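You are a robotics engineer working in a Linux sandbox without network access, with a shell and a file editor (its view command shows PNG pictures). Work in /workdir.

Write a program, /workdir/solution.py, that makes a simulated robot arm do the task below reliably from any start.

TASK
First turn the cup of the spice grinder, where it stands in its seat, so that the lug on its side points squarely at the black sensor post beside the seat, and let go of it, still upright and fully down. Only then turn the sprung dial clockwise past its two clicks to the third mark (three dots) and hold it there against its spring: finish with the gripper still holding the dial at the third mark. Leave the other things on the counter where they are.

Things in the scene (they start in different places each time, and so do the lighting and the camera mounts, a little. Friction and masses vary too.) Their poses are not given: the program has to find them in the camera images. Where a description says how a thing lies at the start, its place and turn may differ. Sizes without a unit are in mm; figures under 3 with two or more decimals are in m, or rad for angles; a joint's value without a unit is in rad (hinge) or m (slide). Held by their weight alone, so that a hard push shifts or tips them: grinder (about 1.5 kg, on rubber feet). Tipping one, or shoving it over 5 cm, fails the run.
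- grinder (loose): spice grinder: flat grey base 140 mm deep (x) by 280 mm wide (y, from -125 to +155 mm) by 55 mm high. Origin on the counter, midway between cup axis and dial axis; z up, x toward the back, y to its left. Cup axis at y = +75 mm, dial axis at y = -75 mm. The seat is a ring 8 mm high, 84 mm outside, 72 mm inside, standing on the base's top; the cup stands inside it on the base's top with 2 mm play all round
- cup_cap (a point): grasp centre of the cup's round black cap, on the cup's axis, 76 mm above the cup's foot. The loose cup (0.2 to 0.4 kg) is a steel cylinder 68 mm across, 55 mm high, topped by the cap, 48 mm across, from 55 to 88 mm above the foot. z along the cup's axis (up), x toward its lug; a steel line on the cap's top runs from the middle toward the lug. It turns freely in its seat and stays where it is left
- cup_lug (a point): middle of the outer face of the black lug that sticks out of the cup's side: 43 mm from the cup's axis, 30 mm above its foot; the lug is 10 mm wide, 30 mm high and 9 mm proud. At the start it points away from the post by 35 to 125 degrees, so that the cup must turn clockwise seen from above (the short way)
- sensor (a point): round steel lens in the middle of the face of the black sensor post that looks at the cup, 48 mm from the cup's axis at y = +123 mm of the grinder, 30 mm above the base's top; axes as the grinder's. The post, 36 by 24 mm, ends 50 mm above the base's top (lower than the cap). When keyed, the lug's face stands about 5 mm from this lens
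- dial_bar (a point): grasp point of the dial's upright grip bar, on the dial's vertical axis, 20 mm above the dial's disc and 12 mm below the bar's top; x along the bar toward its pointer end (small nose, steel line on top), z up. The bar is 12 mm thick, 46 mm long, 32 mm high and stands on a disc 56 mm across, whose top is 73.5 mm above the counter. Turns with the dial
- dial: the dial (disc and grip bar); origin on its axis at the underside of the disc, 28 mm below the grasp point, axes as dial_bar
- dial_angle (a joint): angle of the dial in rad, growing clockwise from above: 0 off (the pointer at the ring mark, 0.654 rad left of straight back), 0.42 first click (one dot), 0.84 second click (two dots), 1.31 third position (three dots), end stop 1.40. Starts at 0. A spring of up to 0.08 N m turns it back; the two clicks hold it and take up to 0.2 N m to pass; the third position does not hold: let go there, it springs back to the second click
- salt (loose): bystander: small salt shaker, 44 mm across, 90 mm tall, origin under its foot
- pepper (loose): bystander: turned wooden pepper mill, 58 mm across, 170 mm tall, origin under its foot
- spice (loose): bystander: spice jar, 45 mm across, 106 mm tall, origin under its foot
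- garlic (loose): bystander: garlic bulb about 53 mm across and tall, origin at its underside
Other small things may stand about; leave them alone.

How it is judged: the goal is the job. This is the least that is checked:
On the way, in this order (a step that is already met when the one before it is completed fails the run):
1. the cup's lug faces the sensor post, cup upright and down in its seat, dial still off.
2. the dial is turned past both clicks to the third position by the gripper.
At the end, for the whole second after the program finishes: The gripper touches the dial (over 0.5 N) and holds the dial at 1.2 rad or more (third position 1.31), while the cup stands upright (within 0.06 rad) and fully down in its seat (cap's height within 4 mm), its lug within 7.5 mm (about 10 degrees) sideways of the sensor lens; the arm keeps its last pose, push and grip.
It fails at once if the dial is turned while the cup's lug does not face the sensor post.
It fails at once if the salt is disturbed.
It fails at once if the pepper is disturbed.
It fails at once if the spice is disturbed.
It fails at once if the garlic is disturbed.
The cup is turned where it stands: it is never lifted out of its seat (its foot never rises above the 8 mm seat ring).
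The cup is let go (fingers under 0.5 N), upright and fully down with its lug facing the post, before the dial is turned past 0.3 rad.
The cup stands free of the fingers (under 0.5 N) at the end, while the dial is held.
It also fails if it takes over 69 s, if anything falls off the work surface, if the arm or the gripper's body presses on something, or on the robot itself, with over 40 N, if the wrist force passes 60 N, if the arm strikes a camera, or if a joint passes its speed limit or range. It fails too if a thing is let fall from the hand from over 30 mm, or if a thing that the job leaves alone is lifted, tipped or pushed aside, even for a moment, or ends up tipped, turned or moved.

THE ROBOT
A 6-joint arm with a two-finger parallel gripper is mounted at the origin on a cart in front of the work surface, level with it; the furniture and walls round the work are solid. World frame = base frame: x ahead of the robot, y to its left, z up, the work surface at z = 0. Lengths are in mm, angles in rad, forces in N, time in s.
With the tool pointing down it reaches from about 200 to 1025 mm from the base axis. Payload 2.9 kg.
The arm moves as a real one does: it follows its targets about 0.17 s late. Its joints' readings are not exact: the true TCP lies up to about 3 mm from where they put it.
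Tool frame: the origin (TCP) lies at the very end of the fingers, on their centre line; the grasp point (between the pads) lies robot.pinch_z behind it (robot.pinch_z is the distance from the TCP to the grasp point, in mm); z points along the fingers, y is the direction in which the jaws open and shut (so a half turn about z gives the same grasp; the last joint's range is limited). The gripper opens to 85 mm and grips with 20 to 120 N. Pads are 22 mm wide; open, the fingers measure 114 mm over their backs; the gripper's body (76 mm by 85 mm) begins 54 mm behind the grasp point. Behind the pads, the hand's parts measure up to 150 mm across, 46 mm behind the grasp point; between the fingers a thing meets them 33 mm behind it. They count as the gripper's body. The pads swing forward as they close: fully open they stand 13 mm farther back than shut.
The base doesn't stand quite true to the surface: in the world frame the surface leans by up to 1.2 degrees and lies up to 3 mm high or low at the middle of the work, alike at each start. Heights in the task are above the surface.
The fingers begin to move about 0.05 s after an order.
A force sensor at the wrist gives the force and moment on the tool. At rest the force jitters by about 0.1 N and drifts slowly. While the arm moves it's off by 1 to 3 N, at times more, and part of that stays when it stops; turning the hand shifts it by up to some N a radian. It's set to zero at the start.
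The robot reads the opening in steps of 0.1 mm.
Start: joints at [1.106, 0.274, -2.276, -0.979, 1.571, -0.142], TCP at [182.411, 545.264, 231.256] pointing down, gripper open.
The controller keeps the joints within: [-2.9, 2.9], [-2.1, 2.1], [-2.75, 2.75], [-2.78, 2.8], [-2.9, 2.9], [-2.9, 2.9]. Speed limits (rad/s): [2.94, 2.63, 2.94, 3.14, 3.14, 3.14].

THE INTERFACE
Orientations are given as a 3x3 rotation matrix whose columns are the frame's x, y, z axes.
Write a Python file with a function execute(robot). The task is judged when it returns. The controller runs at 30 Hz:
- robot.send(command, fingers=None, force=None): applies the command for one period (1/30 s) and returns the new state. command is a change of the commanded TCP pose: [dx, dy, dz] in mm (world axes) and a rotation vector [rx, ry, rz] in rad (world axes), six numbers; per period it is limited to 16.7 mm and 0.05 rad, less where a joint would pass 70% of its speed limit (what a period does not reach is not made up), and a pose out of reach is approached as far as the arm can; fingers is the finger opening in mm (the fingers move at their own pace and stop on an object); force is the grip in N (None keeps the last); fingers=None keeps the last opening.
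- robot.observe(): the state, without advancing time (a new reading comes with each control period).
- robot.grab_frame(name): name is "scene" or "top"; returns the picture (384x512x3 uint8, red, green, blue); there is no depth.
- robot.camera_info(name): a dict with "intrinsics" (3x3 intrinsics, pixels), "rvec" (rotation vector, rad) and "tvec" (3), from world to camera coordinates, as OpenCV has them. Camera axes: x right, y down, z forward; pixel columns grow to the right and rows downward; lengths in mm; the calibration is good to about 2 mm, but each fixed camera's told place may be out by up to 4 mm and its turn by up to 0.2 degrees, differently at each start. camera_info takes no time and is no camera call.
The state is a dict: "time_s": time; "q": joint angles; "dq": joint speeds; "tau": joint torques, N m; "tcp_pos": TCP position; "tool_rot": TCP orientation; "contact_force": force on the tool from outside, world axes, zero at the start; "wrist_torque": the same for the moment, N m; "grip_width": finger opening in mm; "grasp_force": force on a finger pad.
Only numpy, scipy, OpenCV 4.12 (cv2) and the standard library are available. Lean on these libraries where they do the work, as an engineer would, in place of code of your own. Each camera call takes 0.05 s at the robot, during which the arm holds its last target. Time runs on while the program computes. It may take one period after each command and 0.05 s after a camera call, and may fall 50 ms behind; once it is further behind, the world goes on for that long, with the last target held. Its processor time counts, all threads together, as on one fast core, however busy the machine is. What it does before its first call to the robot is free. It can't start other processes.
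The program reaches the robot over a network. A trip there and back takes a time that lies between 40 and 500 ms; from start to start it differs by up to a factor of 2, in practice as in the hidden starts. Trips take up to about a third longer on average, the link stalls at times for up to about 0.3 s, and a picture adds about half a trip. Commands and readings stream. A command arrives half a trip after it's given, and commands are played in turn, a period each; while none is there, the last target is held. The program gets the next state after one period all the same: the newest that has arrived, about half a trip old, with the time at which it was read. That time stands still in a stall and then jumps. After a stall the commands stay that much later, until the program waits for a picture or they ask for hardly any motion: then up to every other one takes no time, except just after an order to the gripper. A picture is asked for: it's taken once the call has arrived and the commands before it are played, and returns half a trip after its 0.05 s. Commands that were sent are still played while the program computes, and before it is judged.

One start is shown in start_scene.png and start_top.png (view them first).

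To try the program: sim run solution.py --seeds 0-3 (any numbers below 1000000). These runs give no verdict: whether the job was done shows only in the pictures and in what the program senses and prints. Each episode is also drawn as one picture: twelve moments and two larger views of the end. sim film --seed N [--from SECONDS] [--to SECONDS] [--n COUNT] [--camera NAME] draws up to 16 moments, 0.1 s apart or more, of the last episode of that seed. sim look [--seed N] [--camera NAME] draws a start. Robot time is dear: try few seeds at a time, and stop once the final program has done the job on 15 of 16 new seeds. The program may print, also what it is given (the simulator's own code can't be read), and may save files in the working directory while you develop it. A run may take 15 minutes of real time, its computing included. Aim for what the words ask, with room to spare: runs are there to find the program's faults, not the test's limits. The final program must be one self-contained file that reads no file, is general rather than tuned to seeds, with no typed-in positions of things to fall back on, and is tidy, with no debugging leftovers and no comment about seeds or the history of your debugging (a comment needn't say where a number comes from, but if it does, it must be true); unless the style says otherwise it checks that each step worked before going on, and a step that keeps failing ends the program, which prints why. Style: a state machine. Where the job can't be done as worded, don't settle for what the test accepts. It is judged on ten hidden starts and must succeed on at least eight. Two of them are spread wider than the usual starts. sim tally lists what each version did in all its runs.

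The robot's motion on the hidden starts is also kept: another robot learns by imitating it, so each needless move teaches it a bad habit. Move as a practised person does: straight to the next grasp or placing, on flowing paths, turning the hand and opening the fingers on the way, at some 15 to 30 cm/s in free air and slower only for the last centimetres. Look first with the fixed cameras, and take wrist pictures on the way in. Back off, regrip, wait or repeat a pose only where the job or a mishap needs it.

View /workdir/start_scene.png

View /workdir/start_top.png

```bash
cd /workdir; ls -la; sim --help; sim run --help; sim look --help; sim film --help; nproc; python3 -V
```

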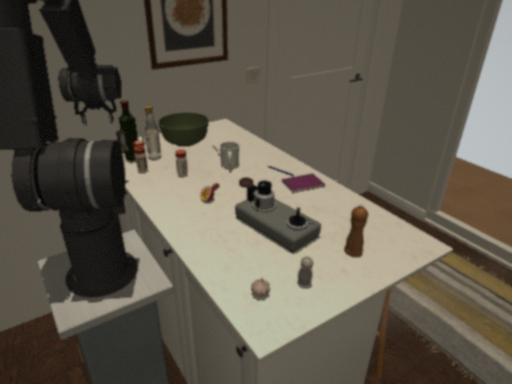

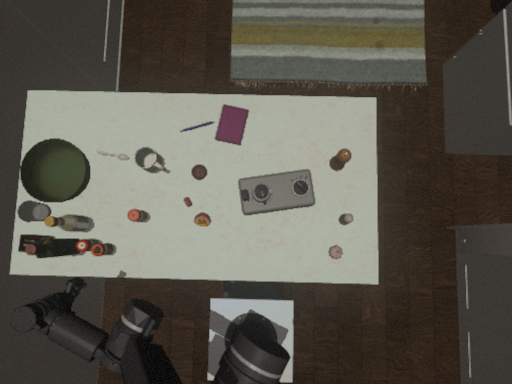

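```text
total 576
drwxr-xr-x  3 agent agent   4096 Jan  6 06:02 .
drwxr-xr-x 23 root  root    4096 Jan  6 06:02 ..
drwxr-xr-x  2 agent agent   4096 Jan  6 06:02 pics
-rw-r--r--  1 agent agent 267764 Jan  1  1970 start_scene.png
-rw-r--r--  1 agent agent 303338 Jan  1  1970 start_top.png
usage: sim [-h] {run,look,film,tally} ...

positional arguments:
  {run,look,film,tally}

options:
  -h, --help            show this help message and exit
usage: sim run [-h] [--seeds SEEDS] [--film] program

positional arguments:
  program

options:
  -h, --help     show this help message and exit
  --seeds SEEDS
  --film
usage: sim look [-h] [--seed SEED] [--camera CAMERA]

options:
  -h, --help       show this help message and exit
  --seed SEED
  --camera CAMERA
usage: sim film [-h] [--seed SEED] [--from START] [--to STOP] [--n N]
                [--camera CAMERA]

options:
  -h, --help       show this help message and exit
  --seed SEED
  --from START
  --to STOP
  --n N
  --camera CAMERA
4
Python 3.13.15
```

```bash
cd /workdir; ls pics; mkdir -p data; cat > cap.py <<'E'
import numpy as np, cv2, pickle, os, time
def execute(robot):
    d={'obs':robot.observe(),'pinch':robot.pinch_z}
    print([a for a in dir(robot) if not a.startswith('_')])
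    for n in ('top','scene'):
        d[n+'_info']=robot.camera_info(n)
        d[n]=[robot.grab_frame(n) for i in range(3)]
        print(robot.observe()['time_s'])
    print(d['obs'],d['pinch'],d['top_info'],d['scene_info'])
    k=len(os.listdir('/workdir/data'))
    pickle.dump(d,open('/workdir/data/c%02d.pkl'%k,'wb'))
E
time sim run cap.py --seeds 0-1; ls data pics; sim look --seed 2; sim tally
```

```text
seed 0: ran (3.33 s)
  peaks (forces smoothed over 0.04 s; joint_speed as a share of its limit): {'wrist_N': 0.02, 'joint_speed': 0.0}
  printed:
    ['MotionError', 'camera_info', 'grab_frame', 'observe', 'pinch_z', 'send']
    0.9167
    1.9333
    {'time_s': 0.0, 'q': array([ 1.10570275,  0.27429202, -2.27618976, -0.97846803,  1.57080019,
           -0.14230498]), 'dq': array([ 0.00056192, -0.00026166, -0.0012013 ,  0.0009036 , -0.00069644,
           -0.00027521]), 'tau': array([-2.59814302e-01, -4.97456111e+01,  2.79032211e+01, -6.37069936e+00,
           -2.58095764e-03,  4.33577464e-03]), 'tcp_pos': array([182.24680481, 544.94056025, 230.79185115]), 'tool_rot': array([[ 3.17212041e-01,  9.48354480e-01, -5.49480937e-04],
           [ 9.48353874e-01, -3.17212468e-01, -1.08637828e-03],
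           [-1.20457391e-03, -1.76490104e-04, -9.99999259e-01]]), 'contact_force': array([0., 0., 0.]), 'wrist_torque': array([-8.80442627e-05, -1.23881090e-03,  7.49369599e-04]), 'grasp_force': 0.0, 'grip_width': 85.40999999999998} 18.700000000000003 {'intrinsics': array([[360.65416198,   0.        , 253.93072291],
           [  0.        , 360.65416198, 193.89330356],
           [  0.        ,   0.        ,   1.        ]]), 'rvec': array([ 2.18473295, -2.17541655,  0.09588406]), 'tvec': array([  19.8836928 ,  548.51368507, 1371.77875752])} {'intrinsics': array([[395.72419989,   0.        , 249.27435447],
           [  0.        , 395.72419989, 194.38487147],
           [  0.        ,   0.        ,   1.        ]]), 'rvec': array([ 2.01119559, -0.65383574,  0.33433916]), 'tvec': array([-424.01650188,  246.73910959, 1167.36548201])}
seed 1: ran (2.88 s, 0.06 s of it while the program computed)
  peaks (forces smoothed over 0.04 s; joint_speed as a share of its limit): {'wrist_N': 0.02, 'joint_speed': 0.0}
  printed:
    ['MotionError', 'camera_info', 'grab_frame', 'observe', 'pinch_z', 'send']
    0.75
    1.5167
    {'time_s': 0.0, 'q': array([ 1.10570498,  0.27429407, -2.27619287, -0.97847025,  1.57080082,
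           -0.14229908]), 'dq': array([-0.000154  ,  0.00024302, -0.0010486 ,  0.00129139,  0.00129575,
            0.00062812]), 'tau': array([-2.57482182e-01, -4.97597134e+01,  2.79085438e+01, -6.36910226e+00,
            9.30300804e-03,  1.00488314e-02]), 'tcp_pos': array([182.24486216, 544.93983755, 230.78983806]), 'tool_rot': array([[ 3.17215521e-01,  9.48353315e-01, -5.51358509e-04],
           [ 9.48352706e-01, -3.17215950e-01, -1.08872059e-03],
           [-1.20739150e-03, -1.77523264e-04, -9.99999255e-01]]), 'contact_force': array([0., 0., 0.]), 'wrist_torque': array([0.01435852, 0.0095718 , 0.00541045]), 'grasp_force': 0.0, 'grip_width': 85.40999999999998} 18.700000000000003 {'intrinsics': array([[360.65416198,   0.        , 253.93072291],
           [  0.        , 360.65416198, 193.89330356],
           [  0.        ,   0.        ,   1.        ]]), 'rvec': array([ 2.17463855, -2.21646113,  0.07560399]), 'tvec': array([  11.68279234,  516.16461148, 1381.94288534])} {'intrinsics': array([[395.72419989,   0.        , 249.27435447],
           [  0.        , 395.72419989, 194.38487147],
           [  0.        ,   0.        ,   1.        ]]), 'rvec': array([ 2.01864002, -0.63632415,  0.35783917]), 'tvec': array([-442.73485105,  253.52083441, 1145.16757124])}
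2 run
data:
c00.pkl
c01.pkl

pics:
picture: /workdir/pics/look_1.png
version 1, cap.py: 2 runs, on seeds 0-1; peak wrist force 0 N, highest fall 0 mm, largest shift of a thing to be left alone 1 mm
The program as it stands hasn't run.

real	0m38.516s
user	0m0.079s
sys	0m0.015s
```

View /workdir/pics/look_1.png

```bash
cd /workdir; python3 -c "
import cv2,pickle,numpy as np
print(cv2.imread('pics/look_1.png').shape)
rows=[]
for k in (0,1):
    d=pickle.load(open('data/c%02d.pkl'%k,'rb'))
    r=[]
    for n in ('top','scene'):
        i=d[n+'_info'];R=cv2.Rodrigues(i['rvec'])[0];print(n,-R.T@i['tvec'])
        print(np.std(d[n][0].astype(float)-d[n][1])/1.414)
        r.append(d[n][0][...,::-1])
    rows.append(np.hstack(r))
cv2.imwrite('v.png',np.vstack(rows))
"; time sim look --seed 3 --camera top; ls pics
```

View /workdir/v.png

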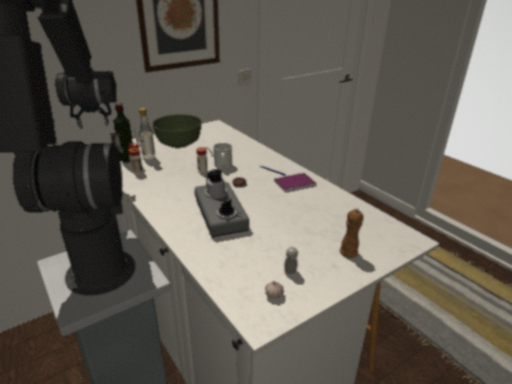

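```text
(384, 512, 3)
top [ 433.23871975   15.5989427  1410.10262634]
2.2797847477254023
scene [-124.65162534 -964.75152095  790.83007225]
1.293410911837484
top [ 431.00725155   27.0502202  1412.98995688]
2.1959019929104793
scene [-139.98611766 -982.56109347  786.37773057]
1.2059957995848016
picture: /workdir/pics/look_2.png
look_1.png
look_2.png

real	0m21.956s
user	0m0.050s
sys	0m0.024s
```

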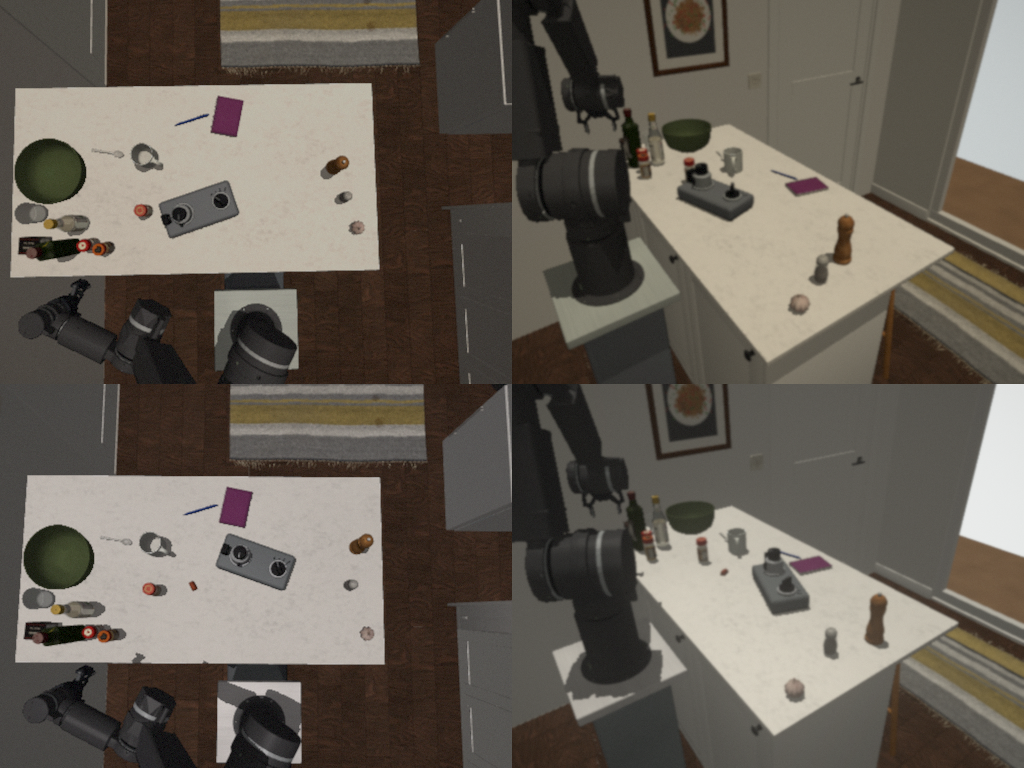

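```bash
cd /workdir; cat > z.py <<'E'
import cv2,pickle,numpy as np
rows=[]
for k,cs in ((0,[(199,209),(203,195)]),(1,[(256,177),(268,196)])):
    d=pickle.load(open('data/c%02d.pkl'%k,'rb'))
    r=[]
    for n,c in zip(('top','scene'),cs):
        im=np.mean(d[n],0)[c[1]-38:c[1]+38,c[0]-48:c[0]+48,::-1]
        im=(255*(im/200).clip(0,1)**0.7).astype(np.uint8)
        r.append(cv2.resize(im,None,fx=9,fy=9,interpolation=cv2.INTER_CUBIC))
    rows.append(np.hstack(r))
cv2.imwrite('v.png',np.vstack(rows))
E
python3 z.py
```

View /workdir/v.png

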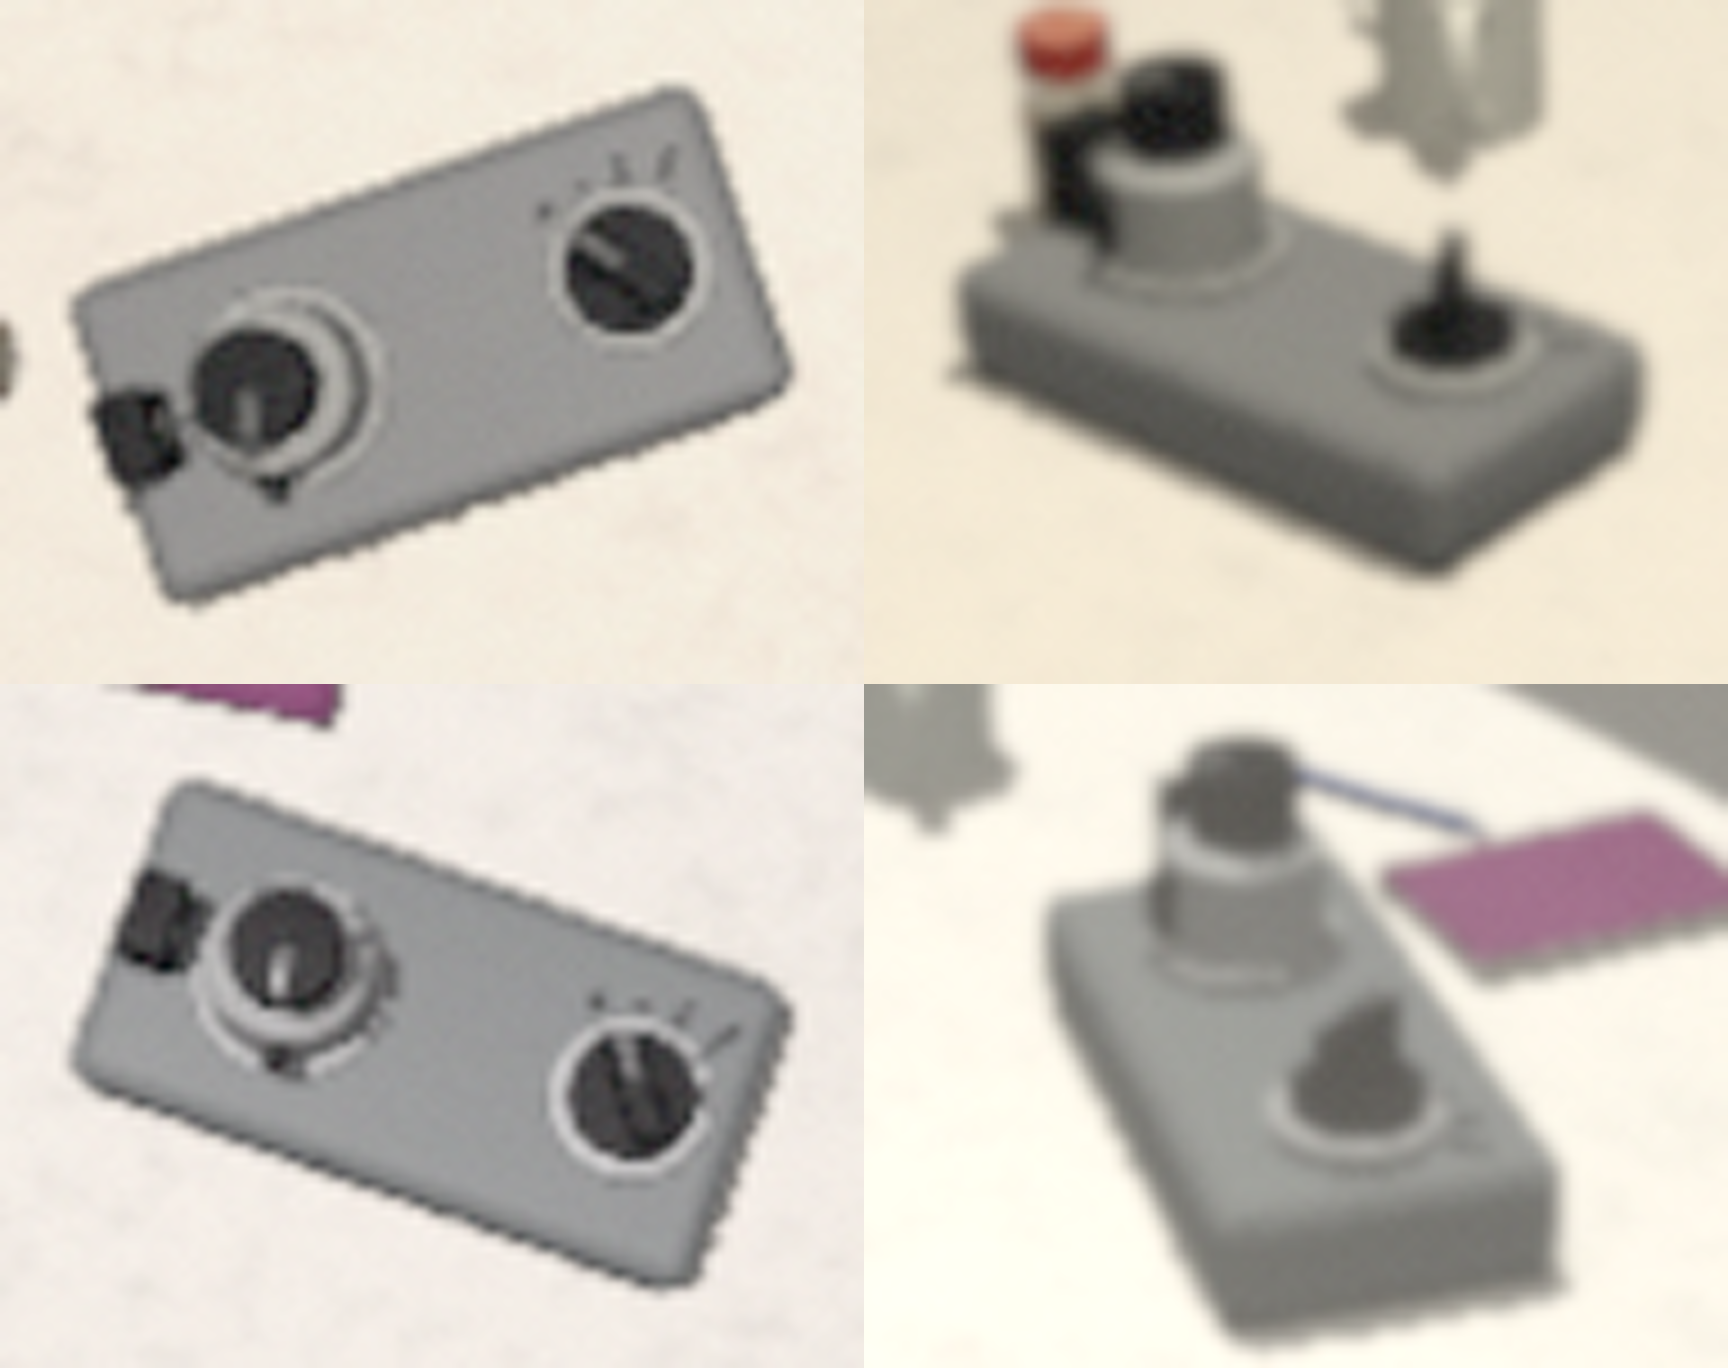

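```bash
cd /workdir; cat > cap.py <<'E'
import numpy as np, pickle, os
def execute(robot):
    d={}
    for n in ('top','scene'):
        d[n+'_info']=robot.camera_info(n)
        d[n]=[robot.grab_frame(n)]
    k=len(os.listdir('/workdir/data'))
    pickle.dump(d,open('/workdir/data/c%02d.pkl'%k,'wb'))
E
sim run cap.py --seeds 2-11 | grep seed; python3 -c "
import cv2,pickle,numpy as np
ims=[pickle.load(open('data/c%02d.pkl'%k,'rb'))['top'][0][60:330,:420,::-1] for k in range(12)]
cv2.imwrite('v.png',np.vstack([np.hstack(ims[i:i+3]) for i in range(0,12,3)]))"
```

View /workdir/v.png

```text
seed 2: ran (1.84 s)
seed 3: ran (1.97 s)
seed 4: ran (1.76 s)
seed 5: ran (1.76 s)
seed 6: ran (1.76 s)
seed 7: ran (1.75 s)
seed 8: ran (1.77 s)
seed 9: ran (1.92 s)
seed 10: ran (1.77 s)
seed 11: ran (1.77 s)
```

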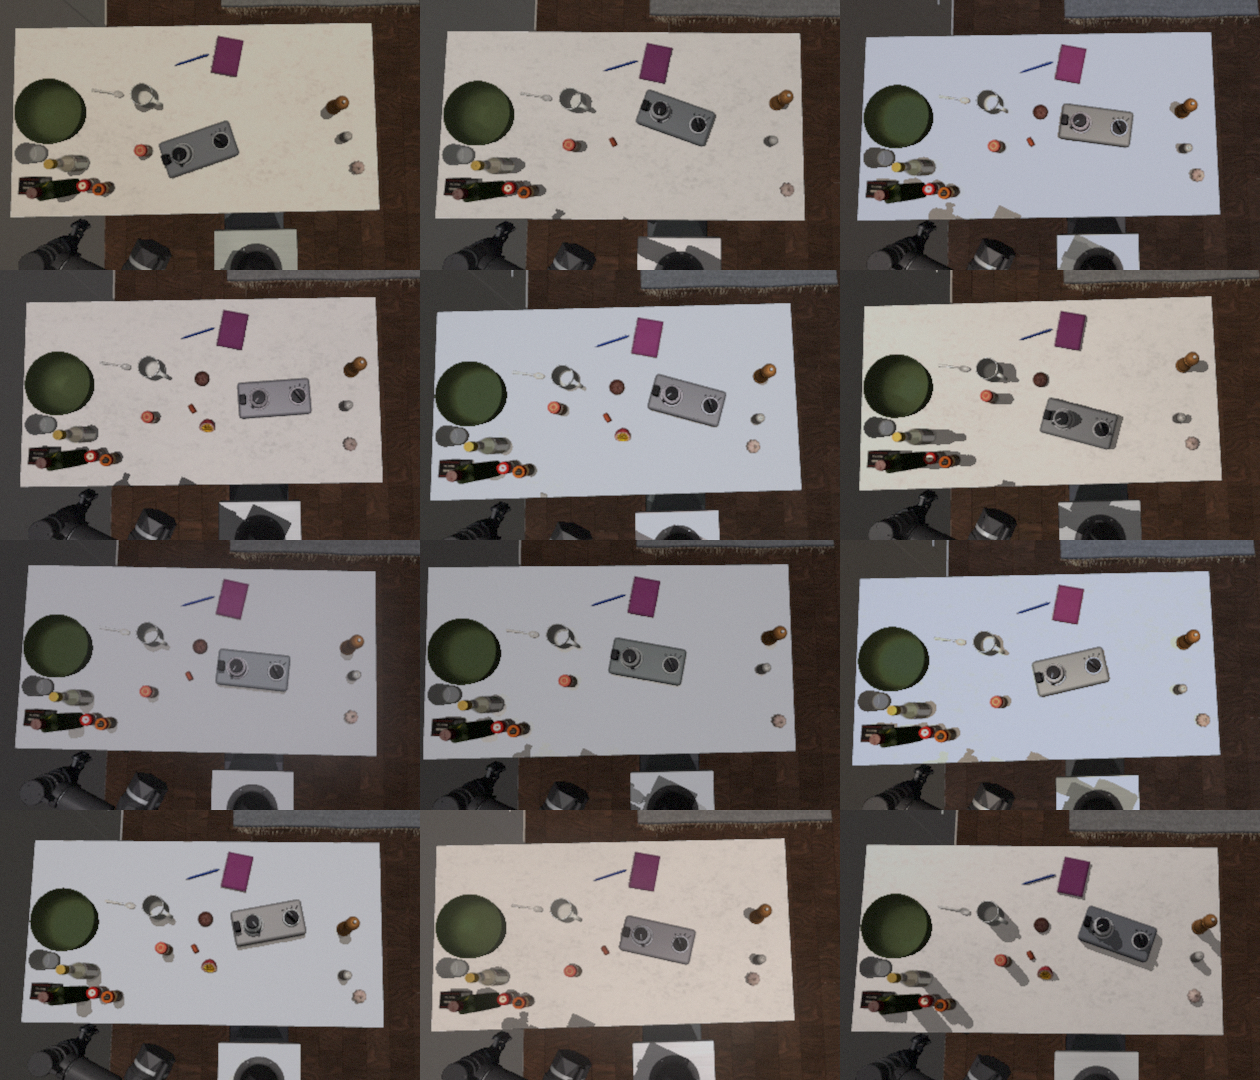

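```bash
cd /workdir; python3 -c "
import cv2,pickle,numpy as np
cs=[(199,209),(256,177),(256,185),(274,188),(267,190),(241,213),(253,190),(227,181),(231,192),(268,174),(238,190),(277,184)]
ims=[]
for k,c in enumerate(cs):
    im=pickle.load(open('data/c%02d.pkl'%k,'rb'))['top'][0][c[1]-32:c[1]+32,c[0]-46:c[0]+46,::-1]
    ims.append(cv2.resize((255*(im/210).clip(0,1)**0.7).astype(np.uint8),None,fx=6,fy=6,interpolation=cv2.INTER_CUBIC))
cv2.imwrite('v.png',np.vstack([np.hstack(ims[i:i+3]) for i in range(0,12,3)]))"
```

View /workdir/v.png

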